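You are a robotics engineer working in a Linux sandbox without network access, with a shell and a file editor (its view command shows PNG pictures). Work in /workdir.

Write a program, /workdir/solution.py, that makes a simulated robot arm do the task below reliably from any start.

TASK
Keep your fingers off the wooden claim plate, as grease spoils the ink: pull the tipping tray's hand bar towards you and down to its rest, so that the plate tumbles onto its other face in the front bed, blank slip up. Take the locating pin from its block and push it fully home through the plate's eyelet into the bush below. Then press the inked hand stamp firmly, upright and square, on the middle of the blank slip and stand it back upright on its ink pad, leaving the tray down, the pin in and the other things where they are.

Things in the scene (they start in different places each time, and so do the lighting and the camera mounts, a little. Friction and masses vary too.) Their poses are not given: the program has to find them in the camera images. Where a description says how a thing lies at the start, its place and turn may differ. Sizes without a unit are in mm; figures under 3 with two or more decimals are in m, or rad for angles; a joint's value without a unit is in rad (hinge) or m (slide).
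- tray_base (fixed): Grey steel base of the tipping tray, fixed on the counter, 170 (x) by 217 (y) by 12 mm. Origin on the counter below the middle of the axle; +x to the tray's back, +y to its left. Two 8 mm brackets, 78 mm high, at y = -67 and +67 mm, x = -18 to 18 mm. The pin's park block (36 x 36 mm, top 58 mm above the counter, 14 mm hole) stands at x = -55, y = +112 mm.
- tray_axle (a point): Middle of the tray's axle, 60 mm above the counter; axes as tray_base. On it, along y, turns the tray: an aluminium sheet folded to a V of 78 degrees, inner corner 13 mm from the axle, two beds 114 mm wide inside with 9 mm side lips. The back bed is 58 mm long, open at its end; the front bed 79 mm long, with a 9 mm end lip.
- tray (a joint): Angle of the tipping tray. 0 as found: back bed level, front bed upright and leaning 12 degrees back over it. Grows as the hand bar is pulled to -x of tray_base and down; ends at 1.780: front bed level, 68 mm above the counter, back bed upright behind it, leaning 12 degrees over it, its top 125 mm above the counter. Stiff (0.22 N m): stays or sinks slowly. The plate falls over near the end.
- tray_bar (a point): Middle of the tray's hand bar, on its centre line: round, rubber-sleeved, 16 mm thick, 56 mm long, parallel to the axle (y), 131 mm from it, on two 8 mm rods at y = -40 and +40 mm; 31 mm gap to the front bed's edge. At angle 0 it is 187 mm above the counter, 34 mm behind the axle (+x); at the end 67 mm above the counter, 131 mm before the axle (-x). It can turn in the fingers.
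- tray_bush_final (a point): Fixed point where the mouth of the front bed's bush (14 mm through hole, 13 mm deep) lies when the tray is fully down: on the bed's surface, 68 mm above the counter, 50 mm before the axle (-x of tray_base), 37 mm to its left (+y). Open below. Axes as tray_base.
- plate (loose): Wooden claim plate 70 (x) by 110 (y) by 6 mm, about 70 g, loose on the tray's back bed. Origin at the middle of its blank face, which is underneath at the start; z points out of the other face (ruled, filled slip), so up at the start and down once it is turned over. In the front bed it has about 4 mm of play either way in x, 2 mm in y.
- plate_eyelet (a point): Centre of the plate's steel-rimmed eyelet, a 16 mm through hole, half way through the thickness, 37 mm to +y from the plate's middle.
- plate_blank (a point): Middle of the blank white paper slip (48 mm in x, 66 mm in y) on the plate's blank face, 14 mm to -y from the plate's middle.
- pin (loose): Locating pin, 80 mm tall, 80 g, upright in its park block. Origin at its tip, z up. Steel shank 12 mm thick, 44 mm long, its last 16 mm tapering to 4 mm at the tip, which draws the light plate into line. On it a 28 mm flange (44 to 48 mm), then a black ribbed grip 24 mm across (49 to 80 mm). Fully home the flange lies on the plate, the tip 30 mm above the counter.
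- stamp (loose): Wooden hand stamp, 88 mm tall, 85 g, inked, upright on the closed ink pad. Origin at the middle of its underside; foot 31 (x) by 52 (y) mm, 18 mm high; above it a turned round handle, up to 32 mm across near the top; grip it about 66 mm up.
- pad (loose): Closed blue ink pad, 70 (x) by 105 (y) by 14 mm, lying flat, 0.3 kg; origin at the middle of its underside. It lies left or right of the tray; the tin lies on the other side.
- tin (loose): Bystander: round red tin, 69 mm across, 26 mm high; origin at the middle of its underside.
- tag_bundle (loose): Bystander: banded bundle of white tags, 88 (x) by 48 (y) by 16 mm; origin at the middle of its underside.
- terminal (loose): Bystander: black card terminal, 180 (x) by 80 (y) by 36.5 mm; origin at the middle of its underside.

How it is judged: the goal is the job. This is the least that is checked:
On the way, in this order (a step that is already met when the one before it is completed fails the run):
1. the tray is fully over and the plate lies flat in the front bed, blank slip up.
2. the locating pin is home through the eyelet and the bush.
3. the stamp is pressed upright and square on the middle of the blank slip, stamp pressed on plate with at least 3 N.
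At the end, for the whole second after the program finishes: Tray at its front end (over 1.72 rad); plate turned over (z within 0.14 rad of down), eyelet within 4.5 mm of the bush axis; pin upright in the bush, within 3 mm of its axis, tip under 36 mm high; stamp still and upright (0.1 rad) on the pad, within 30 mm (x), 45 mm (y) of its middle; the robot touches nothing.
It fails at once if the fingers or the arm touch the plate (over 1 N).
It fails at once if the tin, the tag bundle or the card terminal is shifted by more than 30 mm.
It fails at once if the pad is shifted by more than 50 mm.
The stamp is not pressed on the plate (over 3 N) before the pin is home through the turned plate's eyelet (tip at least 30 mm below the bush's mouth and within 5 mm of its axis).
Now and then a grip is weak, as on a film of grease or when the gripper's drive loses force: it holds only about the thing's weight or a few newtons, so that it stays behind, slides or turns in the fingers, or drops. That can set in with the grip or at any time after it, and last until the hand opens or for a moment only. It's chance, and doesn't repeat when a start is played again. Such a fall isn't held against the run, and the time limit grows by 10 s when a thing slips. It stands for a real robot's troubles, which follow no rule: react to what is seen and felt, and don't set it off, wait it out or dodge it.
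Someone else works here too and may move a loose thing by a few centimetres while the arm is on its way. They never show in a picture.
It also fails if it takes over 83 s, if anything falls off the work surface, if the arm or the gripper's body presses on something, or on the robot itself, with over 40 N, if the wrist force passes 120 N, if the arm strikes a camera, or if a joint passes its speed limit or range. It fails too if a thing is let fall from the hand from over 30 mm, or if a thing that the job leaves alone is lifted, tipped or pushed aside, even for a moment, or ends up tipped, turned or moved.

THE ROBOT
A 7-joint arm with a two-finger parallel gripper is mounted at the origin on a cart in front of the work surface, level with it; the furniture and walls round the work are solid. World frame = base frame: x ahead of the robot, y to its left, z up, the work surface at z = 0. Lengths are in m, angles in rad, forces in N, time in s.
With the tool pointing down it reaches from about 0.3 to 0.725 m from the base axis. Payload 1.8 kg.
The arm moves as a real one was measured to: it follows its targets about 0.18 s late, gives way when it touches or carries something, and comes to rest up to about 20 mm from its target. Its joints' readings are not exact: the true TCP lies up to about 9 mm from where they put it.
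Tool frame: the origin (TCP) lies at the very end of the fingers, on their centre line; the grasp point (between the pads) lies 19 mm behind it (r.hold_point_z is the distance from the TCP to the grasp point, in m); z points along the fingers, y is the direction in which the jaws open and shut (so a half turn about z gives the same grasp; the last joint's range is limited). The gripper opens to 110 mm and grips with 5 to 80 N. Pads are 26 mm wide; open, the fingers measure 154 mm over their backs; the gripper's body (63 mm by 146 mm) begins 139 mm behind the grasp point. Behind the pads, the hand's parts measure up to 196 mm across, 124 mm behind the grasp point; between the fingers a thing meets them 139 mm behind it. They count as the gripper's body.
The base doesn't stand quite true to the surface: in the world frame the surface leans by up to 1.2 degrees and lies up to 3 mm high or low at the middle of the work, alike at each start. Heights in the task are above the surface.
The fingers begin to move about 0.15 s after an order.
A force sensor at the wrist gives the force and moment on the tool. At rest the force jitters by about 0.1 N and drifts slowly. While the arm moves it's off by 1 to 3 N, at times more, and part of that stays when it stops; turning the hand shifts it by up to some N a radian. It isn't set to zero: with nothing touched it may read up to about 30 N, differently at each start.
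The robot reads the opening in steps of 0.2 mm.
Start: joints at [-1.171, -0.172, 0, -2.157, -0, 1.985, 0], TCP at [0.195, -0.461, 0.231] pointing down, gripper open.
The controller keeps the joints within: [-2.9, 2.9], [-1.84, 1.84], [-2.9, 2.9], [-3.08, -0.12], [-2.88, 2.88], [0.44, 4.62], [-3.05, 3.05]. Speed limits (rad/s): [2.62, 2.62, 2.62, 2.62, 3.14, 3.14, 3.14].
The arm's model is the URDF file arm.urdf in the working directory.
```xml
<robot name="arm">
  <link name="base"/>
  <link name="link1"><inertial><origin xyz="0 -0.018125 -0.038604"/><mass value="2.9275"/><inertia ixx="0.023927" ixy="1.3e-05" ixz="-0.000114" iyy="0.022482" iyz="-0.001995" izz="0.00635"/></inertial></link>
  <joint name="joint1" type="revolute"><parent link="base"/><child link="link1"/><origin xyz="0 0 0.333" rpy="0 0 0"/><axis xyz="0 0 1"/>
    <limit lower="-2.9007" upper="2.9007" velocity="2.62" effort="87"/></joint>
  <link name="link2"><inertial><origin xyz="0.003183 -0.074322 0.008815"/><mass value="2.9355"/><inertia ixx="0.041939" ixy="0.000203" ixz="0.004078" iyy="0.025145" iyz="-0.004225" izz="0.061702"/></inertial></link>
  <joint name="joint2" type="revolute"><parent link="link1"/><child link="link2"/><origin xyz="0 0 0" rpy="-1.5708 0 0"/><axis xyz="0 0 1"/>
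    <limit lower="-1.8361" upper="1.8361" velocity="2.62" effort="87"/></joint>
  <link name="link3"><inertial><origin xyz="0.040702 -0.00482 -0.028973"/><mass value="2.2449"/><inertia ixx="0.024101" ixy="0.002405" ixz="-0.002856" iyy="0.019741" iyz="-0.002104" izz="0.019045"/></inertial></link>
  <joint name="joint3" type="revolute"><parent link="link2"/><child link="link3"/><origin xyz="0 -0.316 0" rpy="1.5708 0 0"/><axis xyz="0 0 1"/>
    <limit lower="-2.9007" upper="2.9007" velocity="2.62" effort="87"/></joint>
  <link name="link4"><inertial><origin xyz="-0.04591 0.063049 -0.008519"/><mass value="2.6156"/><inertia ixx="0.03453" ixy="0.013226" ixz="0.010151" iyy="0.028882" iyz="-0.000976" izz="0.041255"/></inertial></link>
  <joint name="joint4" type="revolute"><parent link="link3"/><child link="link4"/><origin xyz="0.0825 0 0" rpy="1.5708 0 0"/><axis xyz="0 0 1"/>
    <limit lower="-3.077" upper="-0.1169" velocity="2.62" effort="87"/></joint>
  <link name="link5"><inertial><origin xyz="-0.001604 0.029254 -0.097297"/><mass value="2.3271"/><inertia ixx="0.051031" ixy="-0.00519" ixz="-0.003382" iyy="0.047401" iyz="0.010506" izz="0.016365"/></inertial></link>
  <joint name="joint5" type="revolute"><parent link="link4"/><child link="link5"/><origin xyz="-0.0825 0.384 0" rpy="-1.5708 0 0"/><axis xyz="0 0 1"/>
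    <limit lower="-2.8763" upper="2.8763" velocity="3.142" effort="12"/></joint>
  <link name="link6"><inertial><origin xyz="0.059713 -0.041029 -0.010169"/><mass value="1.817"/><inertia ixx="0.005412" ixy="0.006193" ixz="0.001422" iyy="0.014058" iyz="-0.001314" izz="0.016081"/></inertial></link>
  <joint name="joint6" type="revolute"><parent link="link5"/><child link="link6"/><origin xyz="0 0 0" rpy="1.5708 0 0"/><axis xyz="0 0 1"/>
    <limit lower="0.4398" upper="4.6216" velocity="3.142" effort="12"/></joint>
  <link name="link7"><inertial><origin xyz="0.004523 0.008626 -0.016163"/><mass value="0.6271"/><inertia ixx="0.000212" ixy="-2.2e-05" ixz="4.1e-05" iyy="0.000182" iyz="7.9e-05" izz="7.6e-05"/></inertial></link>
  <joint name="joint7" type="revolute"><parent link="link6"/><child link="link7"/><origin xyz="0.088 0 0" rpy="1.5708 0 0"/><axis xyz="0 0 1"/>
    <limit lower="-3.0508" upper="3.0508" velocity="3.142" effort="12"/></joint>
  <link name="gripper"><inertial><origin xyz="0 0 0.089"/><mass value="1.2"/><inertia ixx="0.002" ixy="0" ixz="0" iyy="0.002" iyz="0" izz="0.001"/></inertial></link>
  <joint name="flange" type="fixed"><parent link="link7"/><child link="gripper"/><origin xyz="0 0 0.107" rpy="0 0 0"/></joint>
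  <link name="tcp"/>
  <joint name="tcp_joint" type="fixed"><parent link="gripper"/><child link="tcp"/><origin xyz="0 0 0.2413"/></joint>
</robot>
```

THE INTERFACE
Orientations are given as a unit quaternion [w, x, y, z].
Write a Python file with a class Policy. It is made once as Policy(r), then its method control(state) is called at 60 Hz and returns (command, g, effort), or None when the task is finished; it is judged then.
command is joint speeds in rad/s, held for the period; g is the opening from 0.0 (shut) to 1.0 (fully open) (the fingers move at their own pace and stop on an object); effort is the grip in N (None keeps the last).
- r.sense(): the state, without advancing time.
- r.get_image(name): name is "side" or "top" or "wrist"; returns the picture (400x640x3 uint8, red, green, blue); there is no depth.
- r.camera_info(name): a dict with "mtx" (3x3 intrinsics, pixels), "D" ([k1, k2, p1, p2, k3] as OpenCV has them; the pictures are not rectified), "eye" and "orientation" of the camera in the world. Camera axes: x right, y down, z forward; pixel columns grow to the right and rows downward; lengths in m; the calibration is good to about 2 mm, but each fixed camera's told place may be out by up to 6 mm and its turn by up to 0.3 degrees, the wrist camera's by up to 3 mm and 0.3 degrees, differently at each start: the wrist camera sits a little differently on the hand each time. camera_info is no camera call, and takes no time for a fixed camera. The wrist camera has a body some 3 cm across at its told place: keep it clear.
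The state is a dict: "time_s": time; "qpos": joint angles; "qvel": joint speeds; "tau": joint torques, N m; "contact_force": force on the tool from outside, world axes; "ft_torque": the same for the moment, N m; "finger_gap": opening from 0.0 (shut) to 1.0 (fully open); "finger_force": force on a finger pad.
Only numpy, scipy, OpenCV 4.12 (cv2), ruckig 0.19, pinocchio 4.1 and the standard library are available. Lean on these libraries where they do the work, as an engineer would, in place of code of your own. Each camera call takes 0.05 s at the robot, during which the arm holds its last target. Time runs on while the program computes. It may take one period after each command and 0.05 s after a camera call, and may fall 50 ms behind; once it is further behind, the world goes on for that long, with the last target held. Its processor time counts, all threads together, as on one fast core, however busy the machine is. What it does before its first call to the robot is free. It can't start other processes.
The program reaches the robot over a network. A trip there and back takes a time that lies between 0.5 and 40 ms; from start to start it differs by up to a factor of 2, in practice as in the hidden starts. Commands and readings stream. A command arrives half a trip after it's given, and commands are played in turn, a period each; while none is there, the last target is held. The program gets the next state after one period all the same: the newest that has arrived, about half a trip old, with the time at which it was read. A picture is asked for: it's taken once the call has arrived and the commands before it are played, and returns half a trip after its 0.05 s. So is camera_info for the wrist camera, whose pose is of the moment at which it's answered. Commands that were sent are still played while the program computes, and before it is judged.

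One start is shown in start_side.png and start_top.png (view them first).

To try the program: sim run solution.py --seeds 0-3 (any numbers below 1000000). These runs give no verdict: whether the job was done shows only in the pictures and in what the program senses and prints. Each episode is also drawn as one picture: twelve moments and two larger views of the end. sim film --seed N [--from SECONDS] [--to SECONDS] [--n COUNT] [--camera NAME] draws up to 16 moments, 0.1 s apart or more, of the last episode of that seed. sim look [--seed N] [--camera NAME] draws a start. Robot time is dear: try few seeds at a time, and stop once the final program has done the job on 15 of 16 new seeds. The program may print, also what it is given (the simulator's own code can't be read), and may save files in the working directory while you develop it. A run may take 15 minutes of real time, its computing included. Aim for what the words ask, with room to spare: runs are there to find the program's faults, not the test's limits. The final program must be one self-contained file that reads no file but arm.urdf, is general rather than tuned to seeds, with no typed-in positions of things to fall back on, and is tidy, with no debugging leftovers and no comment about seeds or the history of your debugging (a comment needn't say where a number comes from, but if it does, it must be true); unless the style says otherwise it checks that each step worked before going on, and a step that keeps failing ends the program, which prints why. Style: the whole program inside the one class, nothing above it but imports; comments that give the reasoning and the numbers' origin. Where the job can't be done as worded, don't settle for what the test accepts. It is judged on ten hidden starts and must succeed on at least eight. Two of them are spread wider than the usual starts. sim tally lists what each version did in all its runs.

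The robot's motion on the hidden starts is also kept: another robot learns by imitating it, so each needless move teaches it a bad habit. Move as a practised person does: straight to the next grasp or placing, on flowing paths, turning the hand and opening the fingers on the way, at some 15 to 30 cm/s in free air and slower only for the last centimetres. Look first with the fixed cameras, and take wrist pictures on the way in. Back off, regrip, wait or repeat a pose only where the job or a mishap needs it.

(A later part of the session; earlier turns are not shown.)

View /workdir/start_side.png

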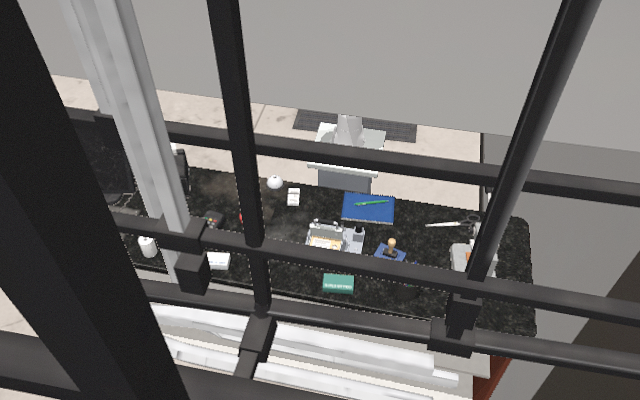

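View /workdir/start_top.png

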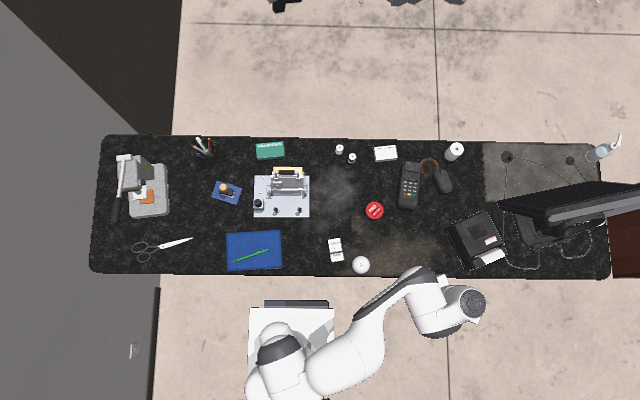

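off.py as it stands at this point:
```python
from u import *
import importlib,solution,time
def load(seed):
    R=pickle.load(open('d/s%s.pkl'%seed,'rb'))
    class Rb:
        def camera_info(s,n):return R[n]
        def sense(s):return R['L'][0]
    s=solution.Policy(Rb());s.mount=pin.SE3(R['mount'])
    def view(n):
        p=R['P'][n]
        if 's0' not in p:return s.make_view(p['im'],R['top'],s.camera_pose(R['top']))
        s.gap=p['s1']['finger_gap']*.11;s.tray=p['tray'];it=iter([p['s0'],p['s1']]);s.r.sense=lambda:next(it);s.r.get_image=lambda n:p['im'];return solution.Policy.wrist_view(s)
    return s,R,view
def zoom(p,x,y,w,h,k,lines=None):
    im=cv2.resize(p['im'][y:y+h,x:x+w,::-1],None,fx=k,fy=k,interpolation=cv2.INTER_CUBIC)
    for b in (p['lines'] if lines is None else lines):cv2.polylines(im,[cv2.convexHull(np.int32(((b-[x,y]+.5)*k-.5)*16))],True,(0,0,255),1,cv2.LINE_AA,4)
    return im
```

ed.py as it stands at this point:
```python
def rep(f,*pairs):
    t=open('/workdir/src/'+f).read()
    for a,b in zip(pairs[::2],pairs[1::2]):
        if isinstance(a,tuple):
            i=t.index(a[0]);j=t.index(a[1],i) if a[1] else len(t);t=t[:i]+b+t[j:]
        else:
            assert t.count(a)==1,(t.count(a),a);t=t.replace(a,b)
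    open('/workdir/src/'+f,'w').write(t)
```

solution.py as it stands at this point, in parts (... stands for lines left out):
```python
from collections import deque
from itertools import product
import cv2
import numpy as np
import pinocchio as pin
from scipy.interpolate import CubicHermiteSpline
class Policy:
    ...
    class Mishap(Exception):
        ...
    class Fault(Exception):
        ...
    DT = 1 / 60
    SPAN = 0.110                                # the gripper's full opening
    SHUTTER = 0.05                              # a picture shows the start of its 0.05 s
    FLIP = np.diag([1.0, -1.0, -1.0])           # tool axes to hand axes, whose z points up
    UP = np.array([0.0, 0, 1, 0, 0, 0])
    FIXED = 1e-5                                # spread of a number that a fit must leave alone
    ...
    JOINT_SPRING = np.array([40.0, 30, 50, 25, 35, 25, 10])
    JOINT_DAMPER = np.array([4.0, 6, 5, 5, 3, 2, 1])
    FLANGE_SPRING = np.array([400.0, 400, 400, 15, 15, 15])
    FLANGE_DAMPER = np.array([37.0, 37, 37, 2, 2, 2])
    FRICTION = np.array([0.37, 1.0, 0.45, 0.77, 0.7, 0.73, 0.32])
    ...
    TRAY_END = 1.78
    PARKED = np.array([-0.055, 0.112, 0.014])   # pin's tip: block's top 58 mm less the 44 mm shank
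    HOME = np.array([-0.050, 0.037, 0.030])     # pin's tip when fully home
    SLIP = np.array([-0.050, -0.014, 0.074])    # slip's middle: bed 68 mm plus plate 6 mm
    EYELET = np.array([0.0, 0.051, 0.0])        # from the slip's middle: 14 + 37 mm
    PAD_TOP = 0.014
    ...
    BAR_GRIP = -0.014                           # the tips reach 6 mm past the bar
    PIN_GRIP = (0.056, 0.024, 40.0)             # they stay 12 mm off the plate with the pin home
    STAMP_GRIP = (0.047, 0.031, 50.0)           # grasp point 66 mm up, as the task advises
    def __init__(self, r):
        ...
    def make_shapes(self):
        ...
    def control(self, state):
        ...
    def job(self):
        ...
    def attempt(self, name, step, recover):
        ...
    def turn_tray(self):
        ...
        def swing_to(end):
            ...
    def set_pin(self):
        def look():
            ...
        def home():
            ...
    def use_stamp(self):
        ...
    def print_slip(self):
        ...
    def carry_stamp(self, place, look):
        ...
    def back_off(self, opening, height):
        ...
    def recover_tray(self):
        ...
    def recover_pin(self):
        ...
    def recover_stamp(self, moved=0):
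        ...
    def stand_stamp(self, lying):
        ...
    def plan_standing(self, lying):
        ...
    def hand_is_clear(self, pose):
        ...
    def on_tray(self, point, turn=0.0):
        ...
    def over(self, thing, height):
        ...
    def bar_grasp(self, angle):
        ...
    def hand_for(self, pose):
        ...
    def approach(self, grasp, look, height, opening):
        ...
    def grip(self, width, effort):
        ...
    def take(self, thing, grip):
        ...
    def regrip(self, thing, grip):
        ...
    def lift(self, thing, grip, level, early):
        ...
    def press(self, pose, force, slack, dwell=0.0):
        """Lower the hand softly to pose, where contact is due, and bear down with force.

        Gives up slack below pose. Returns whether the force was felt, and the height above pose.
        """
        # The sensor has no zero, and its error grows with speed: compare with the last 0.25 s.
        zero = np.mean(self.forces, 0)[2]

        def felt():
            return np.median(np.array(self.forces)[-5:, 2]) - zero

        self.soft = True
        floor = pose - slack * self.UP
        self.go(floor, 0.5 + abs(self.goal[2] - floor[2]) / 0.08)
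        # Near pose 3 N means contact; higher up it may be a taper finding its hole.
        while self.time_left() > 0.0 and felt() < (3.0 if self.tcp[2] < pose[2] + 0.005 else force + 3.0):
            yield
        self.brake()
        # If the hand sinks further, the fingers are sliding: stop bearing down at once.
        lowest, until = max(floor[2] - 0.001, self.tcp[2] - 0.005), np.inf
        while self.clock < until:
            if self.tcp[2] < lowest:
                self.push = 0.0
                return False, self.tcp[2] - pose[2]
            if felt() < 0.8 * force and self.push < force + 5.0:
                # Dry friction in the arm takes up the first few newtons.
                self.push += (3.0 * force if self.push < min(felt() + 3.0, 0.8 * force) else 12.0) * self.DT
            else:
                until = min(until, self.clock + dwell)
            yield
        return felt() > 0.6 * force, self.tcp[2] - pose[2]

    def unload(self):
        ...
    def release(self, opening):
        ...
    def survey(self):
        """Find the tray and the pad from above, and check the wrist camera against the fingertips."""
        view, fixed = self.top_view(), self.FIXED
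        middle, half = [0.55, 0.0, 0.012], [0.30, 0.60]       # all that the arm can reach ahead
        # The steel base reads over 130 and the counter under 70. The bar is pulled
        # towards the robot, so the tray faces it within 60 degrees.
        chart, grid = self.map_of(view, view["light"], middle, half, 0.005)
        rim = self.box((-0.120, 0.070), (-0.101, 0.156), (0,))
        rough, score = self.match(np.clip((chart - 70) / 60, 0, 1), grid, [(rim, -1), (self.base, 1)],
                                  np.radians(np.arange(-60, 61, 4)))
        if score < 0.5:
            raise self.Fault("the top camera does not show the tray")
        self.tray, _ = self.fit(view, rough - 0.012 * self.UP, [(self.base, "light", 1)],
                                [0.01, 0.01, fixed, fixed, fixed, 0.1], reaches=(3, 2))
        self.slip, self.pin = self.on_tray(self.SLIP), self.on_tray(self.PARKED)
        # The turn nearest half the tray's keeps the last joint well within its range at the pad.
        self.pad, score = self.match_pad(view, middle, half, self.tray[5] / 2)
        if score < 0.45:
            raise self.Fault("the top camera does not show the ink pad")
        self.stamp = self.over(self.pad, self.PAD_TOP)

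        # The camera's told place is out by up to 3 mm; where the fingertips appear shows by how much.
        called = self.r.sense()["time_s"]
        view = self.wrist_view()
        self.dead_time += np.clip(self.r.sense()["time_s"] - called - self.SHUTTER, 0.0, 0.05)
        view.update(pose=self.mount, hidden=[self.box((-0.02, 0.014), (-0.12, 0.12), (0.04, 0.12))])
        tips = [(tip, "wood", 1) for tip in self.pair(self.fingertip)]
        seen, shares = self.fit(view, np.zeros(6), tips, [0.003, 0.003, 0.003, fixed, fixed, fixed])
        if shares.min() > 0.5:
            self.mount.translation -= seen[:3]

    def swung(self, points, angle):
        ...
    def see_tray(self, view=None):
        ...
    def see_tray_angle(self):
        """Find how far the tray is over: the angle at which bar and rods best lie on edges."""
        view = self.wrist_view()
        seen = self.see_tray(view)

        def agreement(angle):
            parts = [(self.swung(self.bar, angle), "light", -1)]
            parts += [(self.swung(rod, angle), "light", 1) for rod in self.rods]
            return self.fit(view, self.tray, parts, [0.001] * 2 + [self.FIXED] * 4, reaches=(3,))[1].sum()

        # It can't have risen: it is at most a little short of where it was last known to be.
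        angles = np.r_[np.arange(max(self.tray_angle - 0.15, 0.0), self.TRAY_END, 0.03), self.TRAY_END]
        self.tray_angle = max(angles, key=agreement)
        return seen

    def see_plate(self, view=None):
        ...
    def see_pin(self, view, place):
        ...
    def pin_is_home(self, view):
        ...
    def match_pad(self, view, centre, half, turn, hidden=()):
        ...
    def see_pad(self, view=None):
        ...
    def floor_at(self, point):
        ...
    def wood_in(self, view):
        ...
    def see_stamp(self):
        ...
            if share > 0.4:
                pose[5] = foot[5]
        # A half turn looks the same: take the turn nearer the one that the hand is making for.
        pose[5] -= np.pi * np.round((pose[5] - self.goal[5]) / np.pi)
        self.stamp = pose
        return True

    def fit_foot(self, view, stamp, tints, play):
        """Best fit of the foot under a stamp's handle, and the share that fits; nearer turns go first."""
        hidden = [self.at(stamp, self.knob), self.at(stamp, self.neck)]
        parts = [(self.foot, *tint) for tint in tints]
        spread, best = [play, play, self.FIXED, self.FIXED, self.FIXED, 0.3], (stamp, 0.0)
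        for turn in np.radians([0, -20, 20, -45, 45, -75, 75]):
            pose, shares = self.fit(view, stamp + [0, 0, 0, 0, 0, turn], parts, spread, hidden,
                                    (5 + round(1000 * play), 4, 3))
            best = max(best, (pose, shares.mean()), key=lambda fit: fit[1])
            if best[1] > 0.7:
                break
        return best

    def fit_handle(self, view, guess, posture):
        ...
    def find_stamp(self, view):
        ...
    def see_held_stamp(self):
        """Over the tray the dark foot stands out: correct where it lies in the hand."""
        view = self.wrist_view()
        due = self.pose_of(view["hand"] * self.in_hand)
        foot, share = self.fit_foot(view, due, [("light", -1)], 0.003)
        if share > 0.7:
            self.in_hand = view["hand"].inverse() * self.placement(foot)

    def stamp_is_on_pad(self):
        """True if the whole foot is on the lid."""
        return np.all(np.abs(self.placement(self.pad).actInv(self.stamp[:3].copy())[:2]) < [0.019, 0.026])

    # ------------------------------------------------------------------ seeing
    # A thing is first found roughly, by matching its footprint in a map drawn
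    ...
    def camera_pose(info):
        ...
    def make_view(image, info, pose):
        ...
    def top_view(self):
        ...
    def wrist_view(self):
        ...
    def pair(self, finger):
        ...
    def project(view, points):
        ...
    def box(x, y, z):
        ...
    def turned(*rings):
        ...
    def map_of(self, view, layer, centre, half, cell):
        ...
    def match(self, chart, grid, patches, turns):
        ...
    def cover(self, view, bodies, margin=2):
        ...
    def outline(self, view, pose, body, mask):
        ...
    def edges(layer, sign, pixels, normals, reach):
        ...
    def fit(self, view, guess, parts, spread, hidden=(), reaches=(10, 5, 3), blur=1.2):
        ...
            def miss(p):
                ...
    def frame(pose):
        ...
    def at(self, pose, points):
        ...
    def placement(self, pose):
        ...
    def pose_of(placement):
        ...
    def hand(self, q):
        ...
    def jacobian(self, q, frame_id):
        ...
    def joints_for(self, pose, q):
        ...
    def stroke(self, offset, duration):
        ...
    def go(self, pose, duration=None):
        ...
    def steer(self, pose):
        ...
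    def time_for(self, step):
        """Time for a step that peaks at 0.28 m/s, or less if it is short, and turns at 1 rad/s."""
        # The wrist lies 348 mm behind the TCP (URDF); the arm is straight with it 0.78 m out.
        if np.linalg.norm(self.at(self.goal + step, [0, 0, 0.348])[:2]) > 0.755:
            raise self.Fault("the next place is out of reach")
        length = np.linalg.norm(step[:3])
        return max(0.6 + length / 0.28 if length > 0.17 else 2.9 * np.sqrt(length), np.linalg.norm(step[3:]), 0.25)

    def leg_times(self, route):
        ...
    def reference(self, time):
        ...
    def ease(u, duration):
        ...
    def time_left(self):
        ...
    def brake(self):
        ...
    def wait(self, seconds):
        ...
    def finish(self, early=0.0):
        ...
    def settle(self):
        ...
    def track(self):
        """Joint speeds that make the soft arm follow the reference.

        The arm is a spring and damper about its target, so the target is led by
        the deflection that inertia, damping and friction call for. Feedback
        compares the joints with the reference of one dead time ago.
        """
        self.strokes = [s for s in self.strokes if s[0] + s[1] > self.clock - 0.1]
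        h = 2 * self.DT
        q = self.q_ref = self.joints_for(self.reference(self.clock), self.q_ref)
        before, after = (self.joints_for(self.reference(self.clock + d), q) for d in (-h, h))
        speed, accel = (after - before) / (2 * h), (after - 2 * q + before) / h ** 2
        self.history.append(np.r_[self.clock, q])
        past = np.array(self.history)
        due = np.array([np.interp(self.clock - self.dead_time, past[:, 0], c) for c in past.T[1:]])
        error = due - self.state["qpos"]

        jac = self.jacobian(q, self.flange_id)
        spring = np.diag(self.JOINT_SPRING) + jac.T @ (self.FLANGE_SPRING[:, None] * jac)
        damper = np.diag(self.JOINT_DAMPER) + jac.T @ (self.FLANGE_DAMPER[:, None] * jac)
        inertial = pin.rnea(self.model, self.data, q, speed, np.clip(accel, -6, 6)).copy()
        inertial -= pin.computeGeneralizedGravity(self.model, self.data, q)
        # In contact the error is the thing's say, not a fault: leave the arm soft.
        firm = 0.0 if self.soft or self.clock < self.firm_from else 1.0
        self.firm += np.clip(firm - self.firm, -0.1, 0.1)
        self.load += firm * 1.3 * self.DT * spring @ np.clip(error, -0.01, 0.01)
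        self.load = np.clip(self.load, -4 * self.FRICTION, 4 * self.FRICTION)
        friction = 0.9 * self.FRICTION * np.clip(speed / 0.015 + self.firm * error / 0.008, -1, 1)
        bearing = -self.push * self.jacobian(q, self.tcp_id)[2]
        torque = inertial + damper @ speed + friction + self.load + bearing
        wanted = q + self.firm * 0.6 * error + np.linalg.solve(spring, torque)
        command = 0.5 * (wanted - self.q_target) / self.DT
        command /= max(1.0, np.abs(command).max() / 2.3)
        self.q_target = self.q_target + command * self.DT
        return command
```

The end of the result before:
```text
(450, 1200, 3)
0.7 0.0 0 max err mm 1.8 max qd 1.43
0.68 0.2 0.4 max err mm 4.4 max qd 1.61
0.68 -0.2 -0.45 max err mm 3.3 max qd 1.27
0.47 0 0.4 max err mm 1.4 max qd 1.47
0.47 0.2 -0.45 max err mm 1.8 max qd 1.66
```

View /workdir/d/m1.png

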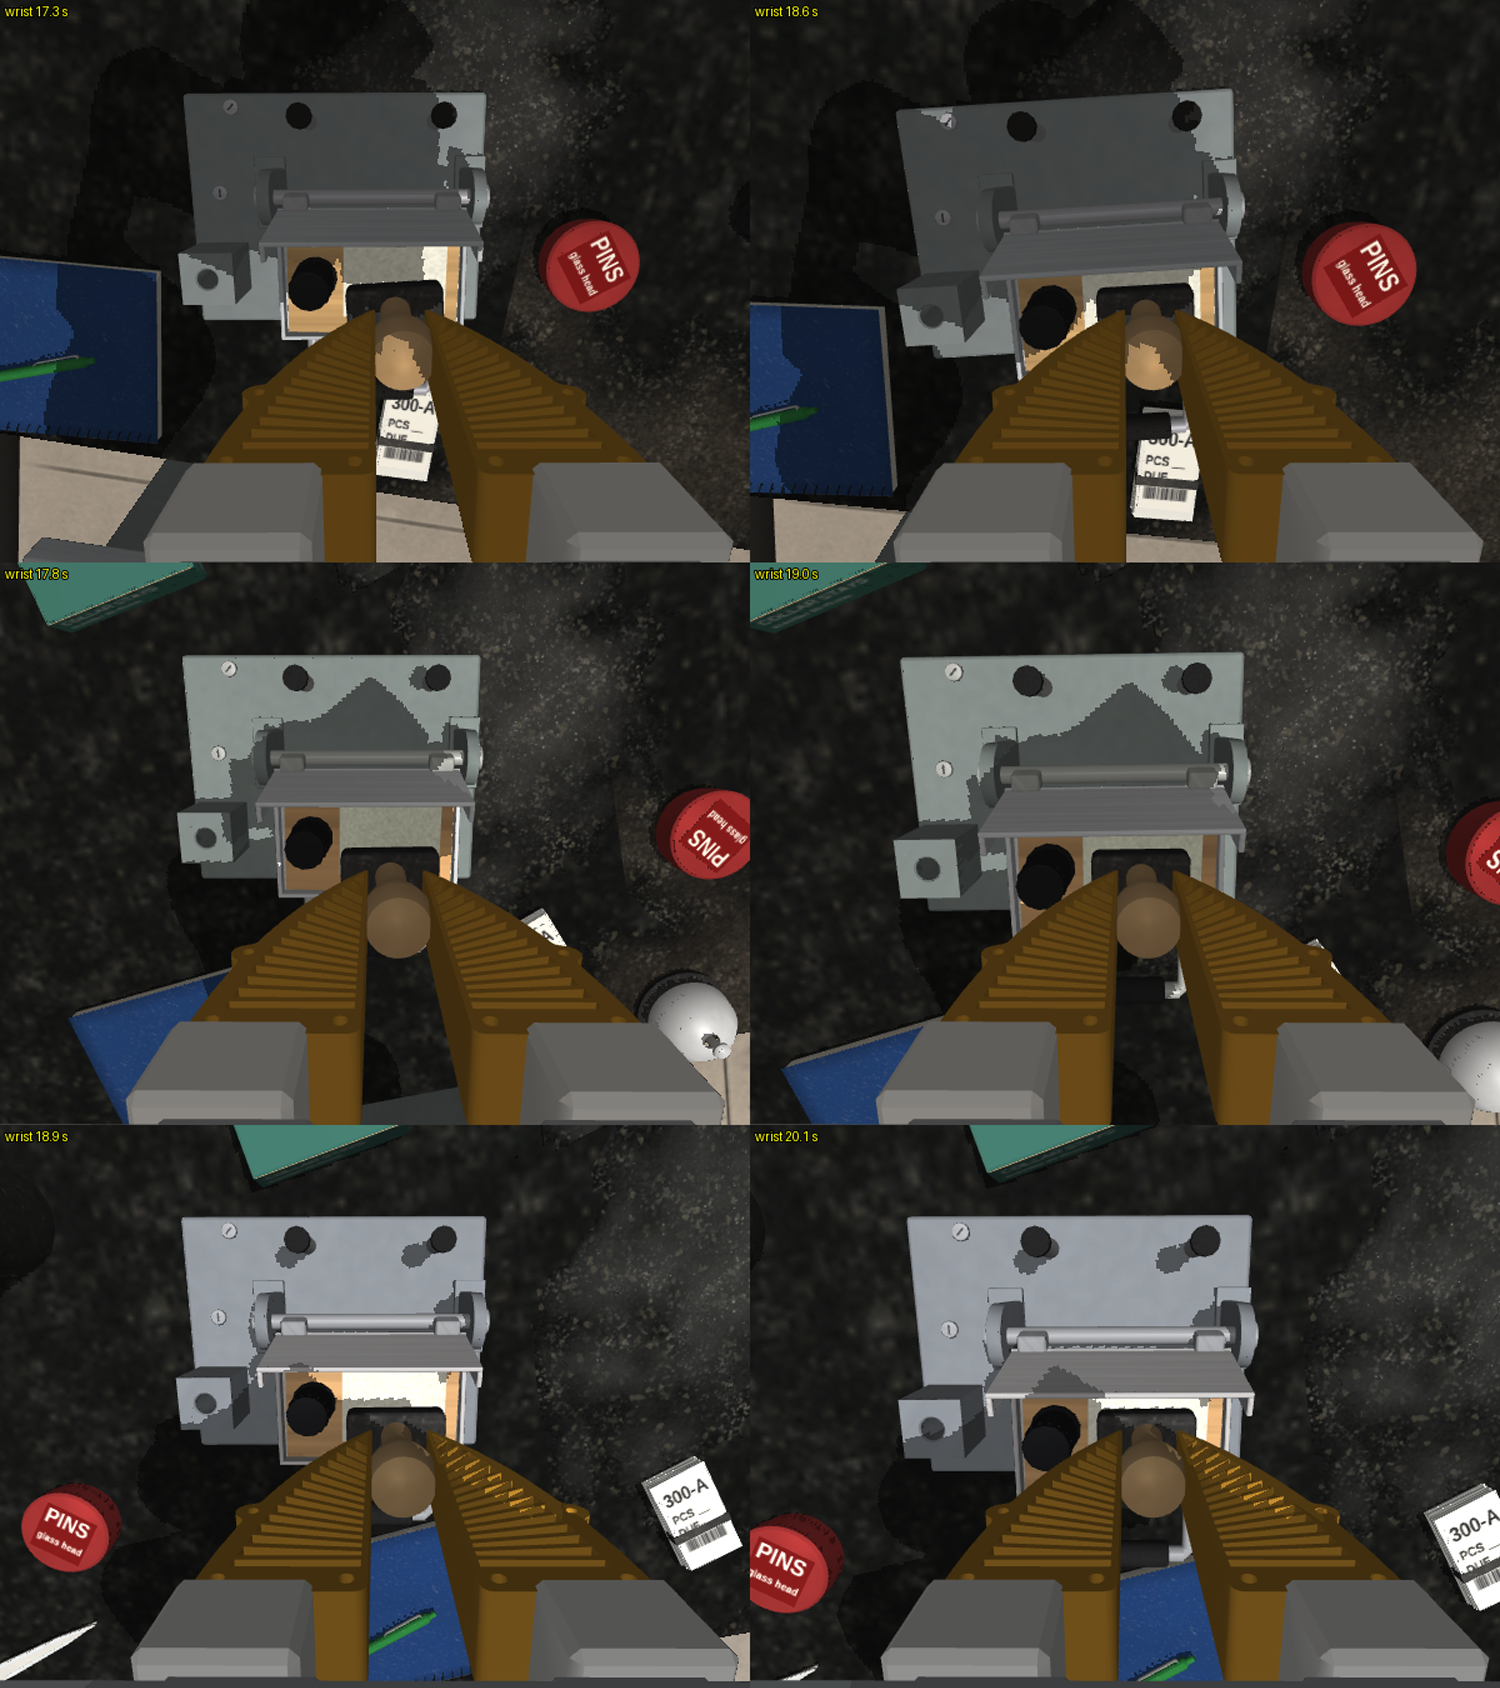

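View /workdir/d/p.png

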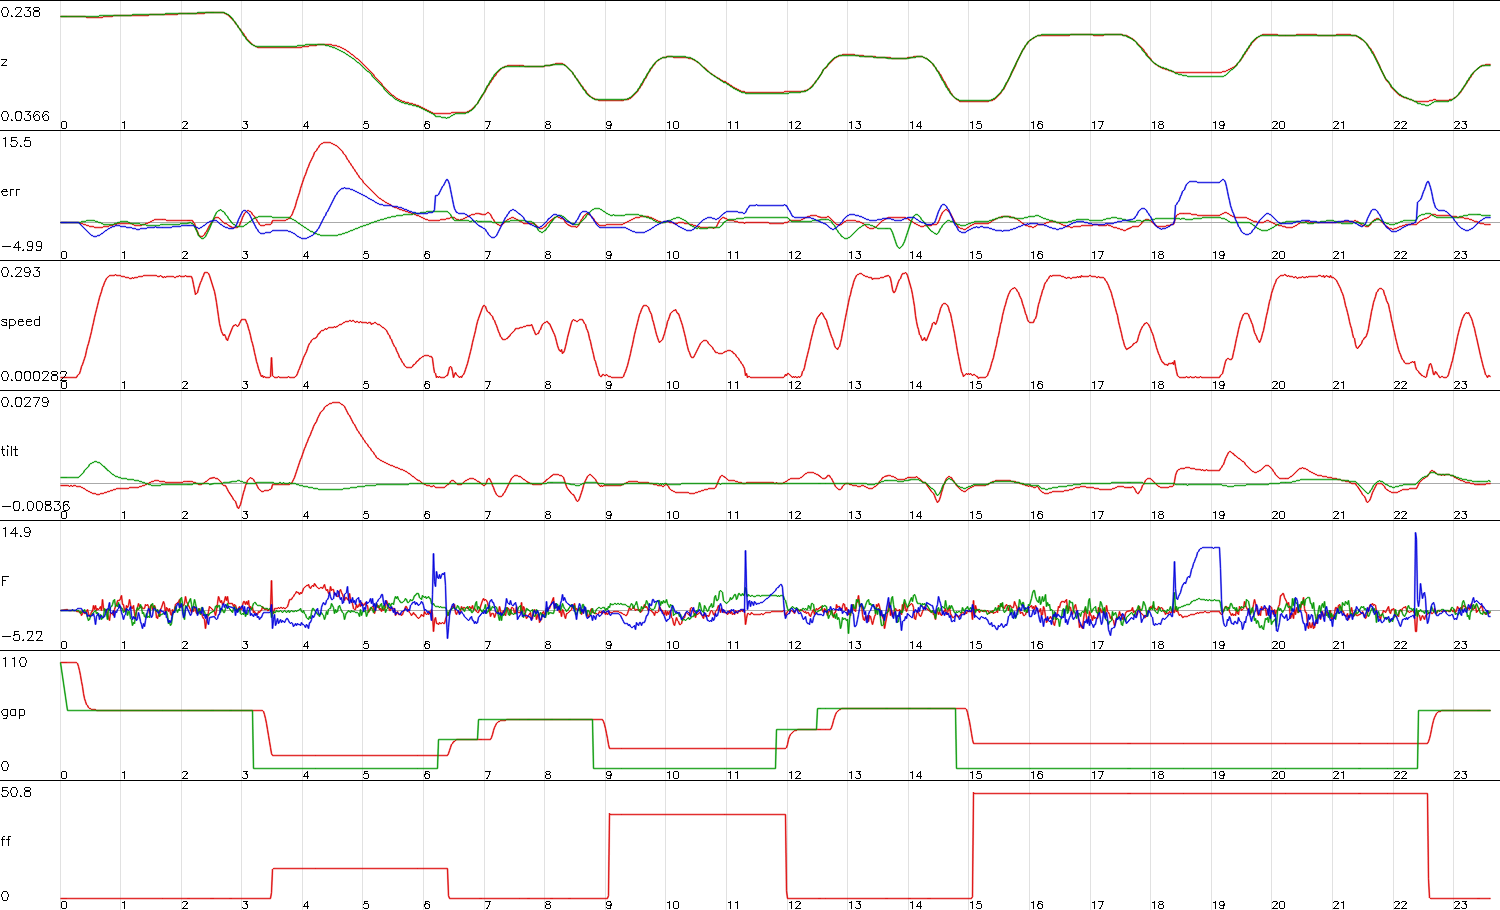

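```bash
cd /workdir; cat > ang.py <<'E'
from off import *
o={}
for seed in list(range(1,8))+list(range(10,22)):
  s,R,view=load(seed)
  for n,a in((4,0),(5,1.78)):
    v=view(n);s.tray_angle=a*.75;s.wrist_view=lambda:v;s.see_tray_angle();o.setdefault(a,[]).append(s.tray_angle)
for a in o:print(a,np.round(o[a],2))
E
python3 ang.py; python3 - <<'E'
from ed import rep
rep('task.py',
"            return self.fit(view, self.tray, parts, [0.001] * 2 + [self.FIXED] * 4, reaches=(3,))[1].sum()",
'''            parts.append((self.swung(self.plate + self.SLIP + [-0.003, 0, 0], angle), "wood", 1))
            return self.fit(view, self.tray, parts, [0.0015] * 2 + [self.FIXED] * 4, reaches=(4,))[1].sum()''',
"at which bar and rods best lie on edges","at which bar, rods and tumbled plate best lie on edges",
"self.tray_angle - 0.15","self.tray_angle - 0.45",
"# It can't have risen: it is at most a little short of where it was last known to be.","# It can't rise, but the hand may have run on a little before the loss was felt.",
'''        # If the hand sinks further, the fingers are sliding: stop bearing down at once.
        lowest, until = max(floor[2] - 0.001, self.tcp[2] - 0.005), np.inf
        while self.clock < until:
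            if self.tcp[2] < lowest:
''','''        until = np.inf
        while self.clock < until:
            if self.tcp[2] < floor[2] - 0.001:
                # The fingers are sliding: stop bearing down at once.
''')
E
(cat src/head.py src/task.py; echo; cat src/vision.py; echo; cat src/motion.py) > solution.py; python3 ang.py; awk 'length>119' solution.py; wc solution.py; sed -n 55,330p solution.py
```

```text
0 [0. 0. 0. 0. 0. 0. 0. 0. 0. 0. 0. 0. 0. 0. 0. 0. 0. 0. 0.]
1.78 [1.76 1.73 1.76 1.76 1.73 1.76 1.73 1.76 1.73 1.76 1.76 1.76 1.73 1.73 1.73 1.73 1.76 1.76 1.76]
0 [0. 0. 0. 0. 0. 0. 0. 0. 0. 0. 0. 0. 0. 0. 0. 0. 0. 0. 0.]
1.78 [1.76 1.73 1.76 1.73 1.73 1.76 1.76 1.73 1.73 1.73 1.76 1.76 1.73 1.73 1.73 1.73 1.76 1.73 1.76]
 1098  6923 58146 solution.py
        self.r = r
        self.model = pin.buildModelFromUrdf("arm.urdf")
        self.data = self.model.createData()
        self.tcp_id, self.flange_id = self.model.getFrameId("tcp"), self.model.getFrameId("gripper")
        self.q_low, self.q_high = self.model.lowerPositionLimit + 0.1, self.model.upperPositionLimit - 0.1
        self.make_shapes()

        self.top_info, self.wrist_info = r.camera_info("top"), r.camera_info("wrist")
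        self.state = r.sense()
        hand = self.hand(self.state["qpos"])
        self.mount = hand.inverse() * self.camera_pose(self.wrist_info)
        self.tcp, self.gap = hand.translation, self.SPAN
        self.forces = deque(maxlen=15)

        self.q_ref, self.q_target = self.state["qpos"].copy(), self.state["qpos"].copy()
        self.goal = self.pose_of(hand)
        self.strokes, self.history = [], deque(maxlen=20)
        self.clock, self.dead_time = 0.0, 0.11  # the arm's measured delay; survey() adds the network's
        self.soft, self.firm, self.firm_from = False, 1.0, 0.0
        self.load, self.push = np.zeros(7), 0.0
        self.opening, self.effort, self.held_gap = self.SPAN, 30.0, None

        self.tray = self.slip = self.pin = self.pad = self.stamp = self.in_hand = None
        self.tray_angle, self.rest_felt, self.printed = 0.0, False, False
        self.script = self.job()

    def make_shapes(self):
        """Convex bodies as point clouds. Sizes not in the task were measured in wrist pictures."""
        box, turned = self.box, self.turned
        self.fingertip = np.vstack([box((-0.0085, 0.0115), (0, 0.002), (0,)),
                                    box((-0.0125, 0.0155), (0, 0.029), (0.070,))])
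        self.finger = np.vstack([self.fingertip, box((-0.016, 0.016), (0, 0.036), (0.070, 0.150))])
        self.base = box((-0.100, 0.070), (-0.081, 0.136), (0.012,))
        self.block = box((-0.073, -0.037), (0.094, 0.130), (0.012, 0.058))
        # The tray's moving parts, as they lie when it is fully down.
        self.bar = turned((-0.028, 0.008), (0.028, 0.008))[:, [0, 2, 1]] + [-0.131, 0, 0.067]
        self.rods = [turned((-0.133, 0.004), (-0.092, 0.004))[:, [2, 1, 0]] + [0, y, 0.066]
                     for y in (-0.04, 0.04)]
        self.front_bed = box((-0.092, -0.008), (-0.060, 0.060), (0.064, 0.077))
        self.back_bed = np.vstack([box((-0.012, -0.005), (-0.060, 0.060), (0.068,)),
                                   box((-0.025, -0.017), (-0.060, 0.060), (0.125,))])
        # The plate is placed by the middle of its blank slip.
        self.paper = box((-0.024, 0.024), (-0.033, 0.033), (0,))
        self.plate = box((-0.035, 0.035), (-0.041, 0.069), (0,))
        self.pin_head = turned((0.044, 0.014), (0.048, 0.014), (0.080, 0.012))
        self.pad_lid = box((-0.0353, 0.0353), (-0.0528, 0.0528), (0.007, 0.014))
        self.knob = turned((0.052, 0.0085), (0.058, 0.0115), (0.066, 0.0144), (0.074, 0.0154),
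                           (0.081, 0.0137), (0.086, 0.009), (0.088, 0.003))
        self.neck = turned((0.018, 0.008), (0.055, 0.008))
        self.foot = np.vstack([box((-0.013, 0.013), (-0.023, 0.023), (0.003, 0.017)),
                               box((-0.010, 0.010), (-0.026, 0.026), (0.003, 0.017))])
        # A fallen stamp is placed by the spot under its knob, with x from the foot to the knob.
        self.fallen = self.placement(np.array([-0.074, 0, 0.0155, 0, np.pi / 2, 0]))

    def control(self, state):
        # Camera calls take time; the reference keeps pace, but never leaps after a long stall.
        passed = state["time_s"] - self.state["time_s"]
        self.clock += self.DT if passed < 2.2 * self.DT else min(passed, 0.12)
        self.state = state
        self.tcp, self.gap = self.hand(state["qpos"]).translation, state["finger_gap"] * self.SPAN
        self.forces.append(state["contact_force"])
        try:
            if self.held_gap is not None and abs(self.gap - self.held_gap) > 0.007:
                self.held_gap = None
                self.script.throw(self.Mishap("it slipped from the fingers"))
            else:
                next(self.script)
        except StopIteration:
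            return None
        return self.track(), self.opening / self.SPAN, self.effort

    # ----------------------------------------------------------------- the job

    def job(self):
        try:
            self.survey()
            yield
            yield from self.attempt("turning the tray", self.turn_tray, self.recover_tray)
            yield from self.attempt("setting the pin", self.set_pin, self.recover_pin)
            yield from self.attempt("stamping", self.use_stamp, self.recover_stamp)
            print("Done: the plate is turned, pinned and stamped, and the stamp is back on its pad.")
        except self.Fault as fault:
            print(f"Stopping: {fault}.")
            self.held_gap = None
        yield from self.finish(-self.dead_time)

    def attempt(self, name, step, recover):
        """Run a step. After a mishap, recover() looks again and says if the step is done after all."""
        for tries in range(4):
            try:
                if not (tries and (yield from recover())):
                    yield from step()
                return
            except self.Mishap as mishap:
                print(f"At {self.state['time_s']:.1f} s, {name}: {mishap}.")
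                self.brake()
        raise self.Fault(f"{name} keeps failing")

    def turn_tray(self):
        grasp = self.bar_grasp

        def swing_to(end):
            start, self.tray_angle = self.tray_angle, end
            self.stroke(lambda u: grasp(start + u * (end - start)) - grasp(start), 0.5 + abs(end - start))

        # Once the tray is well over, a finger has only the 31 mm gap before the front bed.
        # A tray let go part of the way may sink on, so its angle is watched.
        look = self.see_tray_angle if self.tray_angle else self.see_tray
        yield from self.approach(lambda: grasp(self.tray_angle), look, 0.065,
                                 0.060 if self.tray_angle < 0.6 else 0.032)
        # A light grip lets the rubber sleeve turn in the fingers, so the hand can stay upright.
        yield from self.grip(0.016, 14.0)
        self.soft = True
        if self.rest_felt:
            # The tray was down but the plate lay askew: tilt it so that it slides into the corner.
            self.rest_felt = False
            swing_to(1.0)
            yield from self.finish()
        # As it turns, the sleeve rolls up between the pads: 8 mm in a whole swing, as measured.
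        rest = grasp(self.TRAY_END) - 0.008 * (1 - self.tray_angle / self.TRAY_END) * self.UP
        swing_to(max(self.tray_angle, self.TRAY_END - 0.08))
        yield from self.finish(0.25)
        felt, above = yield from self.press(rest, 6.0, slack=0.008)
        self.rest_felt = felt and above < 0.018
        if not self.rest_felt:
            raise self.Mishap("the bar did not come up against its rest")
        yield from self.release(0.030)
        self.go(self.goal + 0.090 * self.UP)
        yield from self.finish(0.45)
        if not self.see_plate():
            raise self.Mishap("the plate does not lie flat in the front bed")

    def set_pin(self):
        def look():
            view = self.wrist_view()
            self.see_plate(view)
            return self.see_pin(view, place)

        def home():
            return self.hand_for(self.on_tray(self.HOME))

        place = min(self.PARKED, self.HOME, key=lambda p: np.linalg.norm(self.at(self.tray, p) - self.pin[:3]))
        yield from self.approach(lambda: self.over(self.pin, self.PIN_GRIP[0]), look, 0.065, 0.050)
        yield from self.take(self.pin, self.PIN_GRIP)
        if place is self.PARKED:
            # The tip is carried 19 mm above the bed's 77 mm high lips.
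            yield from self.lift(self.pin, self.PIN_GRIP, home()[2] + 0.066, 0.33)
        # Aim between the bush and the eyelet, so that the tip enters both; its taper then
        # draws the plate into line. If the tip strikes, aim at the eyelet, then at the bush.
        for share in (0.4, 1.0, 0.0):
            if self.goal[2] > home()[2] + 0.05:
                aside = share * (self.at(self.slip, self.EYELET) - self.at(self.tray, self.HOME))
                self.go(home() + np.r_[aside[:2], 0.066, 0, 0, 0])
                yield from self.finish(0.25)
                self.go(self.goal - 0.030 * self.UP, 0.6)
                yield from self.finish(0.4)
            _, above = yield from self.press(home(), 5.0, slack=0.004)
            # From 22 mm above home the full shank is in the bush, and the pin stands by itself.
            if above < 0.022:
                break
            self.unload()
            self.go(home() + 0.066 * self.UP)
            yield from self.finish()
            self.see_plate()
        else:
            raise self.Fault("the pin does not enter the eyelet and the bush")
        yield from self.release(0.040)
        self.go(home() + 0.070 * self.UP)
        yield from self.finish(0.35)
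        if not self.pin_is_home(self.wrist_view()):
            raise self.Mishap("the pin is not seen home")

    def use_stamp(self):
        yield from self.approach(lambda: self.over(self.stamp, self.STAMP_GRIP[0]), self.see_stamp, 0.085, 0.062)
        yield from self.take(self.stamp, self.STAMP_GRIP)
        if not self.printed:
            yield from self.print_slip()
        yield from self.carry_stamp(lambda: self.over(self.pad, self.PAD_TOP), self.see_pad)
        yield from self.press(self.hand_for(self.stamp), 3.5, slack=0.008)
        yield from self.release(0.060)
        self.go(self.over(self.stamp, 0.115))
        yield from self.finish(0.1)
        if not (self.see_stamp() and self.stamp_is_on_pad()):
            raise self.Mishap("the stamp is not seen standing on its pad")
        if not self.printed:
            raise self.Mishap("the stamp did not bear firmly on the slip")

    def print_slip(self):
        yield from self.carry_stamp(lambda: self.over(self.slip, 0.0), self.see_held_stamp)
        for tries in range(3):
            if tries:
                # The fingers slid down the handle; the stamp stands on the slip, so grip it afresh.
                yield from self.regrip(self.stamp, self.STAMP_GRIP)
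            # Four times the 3 N that the task asks for, held long enough to leave a clear print.
            felt, above = yield from self.press(self.hand_for(self.stamp), 12.0, slack=0.008, dwell=0.3)
            if felt:
                break
        # The knob can slide 27 mm before it leaves the fingers; a higher contact is not the slip.
        self.printed = felt and above < 0.027
        if self.printed:
            self.in_hand.translation[2] -= above
        self.unload()

    def carry_stamp(self, place, look):
        """Carry the stamp in one arc to 10 mm above place(), with a look as it starts down."""
        # The foot travels 145 mm up, over the pin (110 mm) and the back bed (125 mm).
        level = self.hand_for(self.on_tray([0, 0, 0.145]))[2]
        yield from self.lift(self.stamp, self.STAMP_GRIP, level, 0.5 if level - self.goal[2] > 0.1 else 0.36)
        self.stamp = place()
        hand = self.hand_for(self.stamp)
        self.go(hand + (level - hand[2]) * self.UP)
        yield from self.finish(0.35)
        self.go(hand + 0.010 * self.UP, max(0.85, self.time_for(hand - self.goal)))
        yield from self.wait(0.25)
        look()
        self.stamp = place()
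        self.steer(self.hand_for(self.stamp) + 0.010 * self.UP)
        yield from self.finish(0.3)

    # ----------------------------------------------------------------- mishaps

    def back_off(self, opening, height):
        """Let go, rise straight up to a height above the counter, and set the hand upright."""
        yield from self.finish(-self.dead_time)
        yield from self.release(max(opening, self.opening))
        self.go(self.goal + max(self.tray[2] + height - self.goal[2], 0.0) * self.UP)
        yield from self.finish(0.25)
        self.go(self.goal * [1, 1, 1, 0, 0, 1])
        yield from self.finish()

    def recover_tray(self):
        self.tray_angle = min(np.linspace(0.0, self.TRAY_END, 30),
                              key=lambda angle: np.linalg.norm(self.bar_grasp(angle)[:3] - self.tcp))
        yield from self.back_off(0.030, self.tcp[2] + 0.070)
        if self.rest_felt:
            return self.see_plate()
        self.see_tray_angle()
        return False

    def recover_pin(self):
        yield from self.back_off(0.045, 0.150)
        self.opening = 0.080
        self.go(self.on_tray((self.PARKED + self.HOME) / 2 + [-0.020, 0, 0.135]))
        yield from self.finish()
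        view = self.wrist_view()
        if self.pin_is_home(view):
            return True
        if not (self.see_pin(view, self.PARKED) or self.see_pin(view, self.HOME)):
            raise self.Fault("the pin has fallen, and stands neither in its block nor in the bush")
        return False

    def recover_stamp(self, moved=0):
        if moved > 2:
            raise self.Fault("the stamp can't be stood up")
        yield from self.back_off(0.060, 0.220)
        self.opening = self.SPAN
        # Look from where it was lost, then from nearer the robot, where the fingers hid the counter.
        here = np.r_[self.goal[:5], self.tray[5]]
        over_pad = np.r_[self.pad[:2], here[2:]]
        for spot in (here, here - [0.1, 0, 0, 0, 0, 0], over_pad - [0.05, 0, 0, 0, 0, 0]):
            self.go(spot)
            yield from self.finish(-0.2)
            pose, lying = self.find_stamp(self.wrist_view())
            if pose is not None:
                break
        else:
            raise self.Fault("the stamp has fallen where it can't be seen or reached")
        if not lying:
            self.stamp = pose
        elif not (yield from self.stand_stamp(pose)):
            return (yield from self.recover_stamp(moved + 1))
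        self.stamp[5] = self.goal[5]
        return self.printed and self.see_stamp() and self.stamp_is_on_pad()

    def stand_stamp(self, lying):
        """Pick the fallen stamp up by its knob with the hand leaning, and set it on the pad.
```

```bash
cd /workdir; python3 -c "
from off import *
for seed in range(9,22):
  s,R,view=load(seed);f=[f for f in R['F'] if f[1]=='FOOT' and f[2][2]>.1][0];v=view(f[0]);g=f[2];o=[]
  for dz in (0,.02):
   for sx,sz in((.003,1e-5),(.002,.01)):
    g2=g+dz*s.UP
    p,sh=s.fit(v,g2,[(s.foot,'light',-1)],[sx,sx,sz,1e-5,1e-5,.3],[s.at(g2,s.knob),s.at(g2,s.neck)],(12,4,3));o.append('%s %.3f %.2f'%((s.frame(g).T@(p-g)[:3]*1e3).round(1),(p-g)[5],sh[0]))
  print(seed,' | '.join(o))
"
```

```text
9 [-0.1 -1.2  0. ] 0.017 1.00 | [-0.4 -1.2 -1.4] 0.018 1.00 | [ 4.8 -2.3 20. ] 0.015 0.73 | [ 1.1 -1.   5.1] 0.017 0.87
10 [-3.3  0.7 -0. ] 0.005 0.91 | [-1.3  0.   7.5] 0.006 0.81 | [ 1.9 -0.9 20. ] 0.004 0.76 | [ 0.6 -0.5 15.1] 0.006 0.78
11 [-1.8  0.5 -0. ] -0.011 1.00 | [-1.1  0.4  2.4] -0.012 0.92 | [ 3.4 -0.7 20. ] -0.013 0.78 | [ 0.9  0.2 10.6] -0.014 0.82
12 [-2.9 -0.4  0. ] 0.016 1.00 | [-1.6 -0.4  5. ] 0.013 0.91 | [ 2.2 -1.5 20. ] 0.012 0.81 | [ 0.4  0.  13.2] 0.015 0.77
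13 [-1.8 -1.  -0. ] 0.006 0.97 | [-1.1 -0.9  2.8] 0.007 1.00 | [ 3.2 -1.9 20. ] 0.003 0.77 | [ 0.5 -1.   9.6] 0.004 0.89
14 [-0.3  0.6 -0. ] 0.062 0.84 | [-0.9  0.  -2.7] 0.060 0.89 | [ 4.9 -1.8 20. ] 0.056 0.71 | [ 1.6 -0.4  7.3] 0.057 0.74
15 [-2.3  0.2 -0. ] -0.031 1.00 | [-1.6  0.2  2.8] -0.034 1.00 | [ 2.7 -1.1 20. ] -0.037 0.79 | [ 0.8 -0.4 12.6] -0.038 0.81
16 [-1.7 -0.1 -0. ] 0.003 0.89 | [-0.4 -0.3  5.1] -0.002 1.00 | [ 3.5 -1.  20. ] -0.003 0.77 | [ 0.5 -0.2  8.7] -0.002 0.95
17 [-1.7  0.  -0. ] 0.019 1.00 | [-1.3  0.1  1.7] 0.019 1.00 | [ 3.3 -1.2 20. ] 0.016 0.74 | [0.6 0.3 9.6] 0.018 0.76
18 [-2.3  0.1  0. ] 0.012 1.00 | [-1.5  0.2  3.1] 0.010 1.00 | [ 2.9 -1.  20. ] 0.006 0.77 | [ 0.7 -0.4 11.7] 0.007 0.81
19 [-1.4  0.3 -0. ] 0.016 1.00 | [-1.4  0.1 -0.1] 0.015 1.00 | [ 3.7 -1.5 20. ] 0.013 0.77 | [1.1 0.4 9.9] 0.017 0.68
20 [-2.1 -0.7 -0. ] 0.020 0.95 | [-1.3 -0.7  3.4] 0.019 0.89 | [ 3.  -1.7 20. ] 0.017 0.77 | [ 0.7 -0.6 11.3] 0.018 0.76
21 [-1.6 -0.7 -0. ] 0.000 0.89 | [-0.5 -0.8  4.8] -0.004 1.00 | [ 3.3 -1.6 20. ] -0.004 0.77 | [ 0.5 -0.5  8.9] -0.002 1.00
```

```bash
cd /workdir; python3 - <<'E'
from ed import rep
rep('task.py',"tints, play):","tints, play, sink=FIXED):","[play, play, self.FIXED, self.FIXED, self.FIXED, 0.3]","[play, play, sink, self.FIXED, self.FIXED, 0.3]",
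"(5 + round(1000 * play), 4, 3)","(5 + round(1000 * play + 500 * sink), 4, 3)",
('''        foot, share = self.fit_foot(view, due''',"    def stamp_is_on_pad"),'''        # It may have slid down, so its height is left free; contact tells that better than the picture.
        foot, share = self.fit_foot(view, due, [("light", -1)], 0.002, sink=0.010)
        foot[2] = due[2]
        if share > 0.6:
            self.in_hand = view["hand"].inverse() * self.placement(foot)

''',
"[-0.020, 0, 0.135]","[-0.020, 0, 0.150]",
"# The steel base reads over 130 and the counter under 70. The bar is pulled\n        # towards the robot, so the tray faces it within 60 degrees.","# The base is bright steel on a dark counter. The bar is pulled towards\n        # the robot, so the tray is taken to face it within 60 degrees.",
"# Dry friction in the arm takes up the first few newtons.","# Quickly while the felt force keeps up; slowly while dry friction or a slide absorbs it.",
"# Aim between the bush and the eyelet","# Aim between the bush and the eyelet",
"# The knob can slide 27 mm before it leaves the fingers; a higher contact is not the slip.","# The knob is widest 27 mm above the fingertips, so it can't slide more: higher is not the slip.",
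)
rep('motion.py',"# The wrist lies 348 mm behind the TCP (URDF); the arm is straight with it 0.78 m out.","# By the URDF the wrist lies 348 mm behind the TCP, and the arm is straight with it about 0.78 m out.",
"        self.load += firm","        # The feedback's gains were tuned on a model of the arm, for about 1 mm of error.\n        self.load += firm")
E
(cat src/head.py src/task.py; echo; cat src/vision.py; echo; cat src/motion.py) > solution.py; awk 'length>119' solution.py; sim run solution.py --seeds 100-107 | tee d/f1.txt | grep -v -e printed: -e drawn
```

```text
seed 100: ran (24.19 s)
  peaks (forces smoothed over 0.04 s; joint_speed as a share of its limit): {'wrist_N': 12.14, 'joint_speed': 0.56}
    Done: the plate is turned, pinned and stamped, and the stamp is back on its pad.
seed 101: ran (24.77 s)
  peaks (forces smoothed over 0.04 s; joint_speed as a share of its limit): {'wrist_N': 13.14, 'joint_speed': 0.5}
    Done: the plate is turned, pinned and stamped, and the stamp is back on its pad.
seed 102: ran (25.2 s)
  peaks (forces smoothed over 0.04 s; joint_speed as a share of its limit): {'wrist_N': 13.03, 'joint_speed': 0.54}
    Done: the plate is turned, pinned and stamped, and the stamp is back on its pad.
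seed 103: ran (29.69 s, 0.78 s of it while the program computed)
  peaks (forces smoothed over 0.04 s; joint_speed as a share of its limit): {'wrist_N': 11.86, 'joint_speed': 0.53}
    At 2.8 s, turning the tray: the wrist camera does not show the thing to be gripped.
    At 4.8 s, turning the tray: the wrist camera does not show the thing to be gripped.
    At 7.2 s, turning the tray: the wrist camera does not show the thing to be gripped.
    Done: the plate is turned, pinned and stamped, and the stamp is back on its pad.
seed 104: ran (24.66 s)
  peaks (forces smoothed over 0.04 s; joint_speed as a share of its limit): {'wrist_N': 13.53, 'joint_speed': 0.57}
    Done: the plate is turned, pinned and stamped, and the stamp is back on its pad.
seed 105: ran (27.02 s)
  peaks (forces smoothed over 0.04 s; joint_speed as a share of its limit): {'wrist_N': 13.71, 'joint_speed': 0.56}
    Done: the plate is turned, pinned and stamped, and the stamp is back on its pad.
seed 106: ran (23.42 s)
  peaks (forces smoothed over 0.04 s; joint_speed as a share of its limit): {'wrist_N': 14.32, 'joint_speed': 0.61}
    Done: the plate is turned, pinned and stamped, and the stamp is back on its pad.
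seed 107: ran (24.86 s)
  peaks (forces smoothed over 0.04 s; joint_speed as a share of its limit): {'wrist_N': 14.07, 'joint_speed': 0.6}
    Done: the plate is turned, pinned and stamped, and the stamp is back on its pad.
8 run
```

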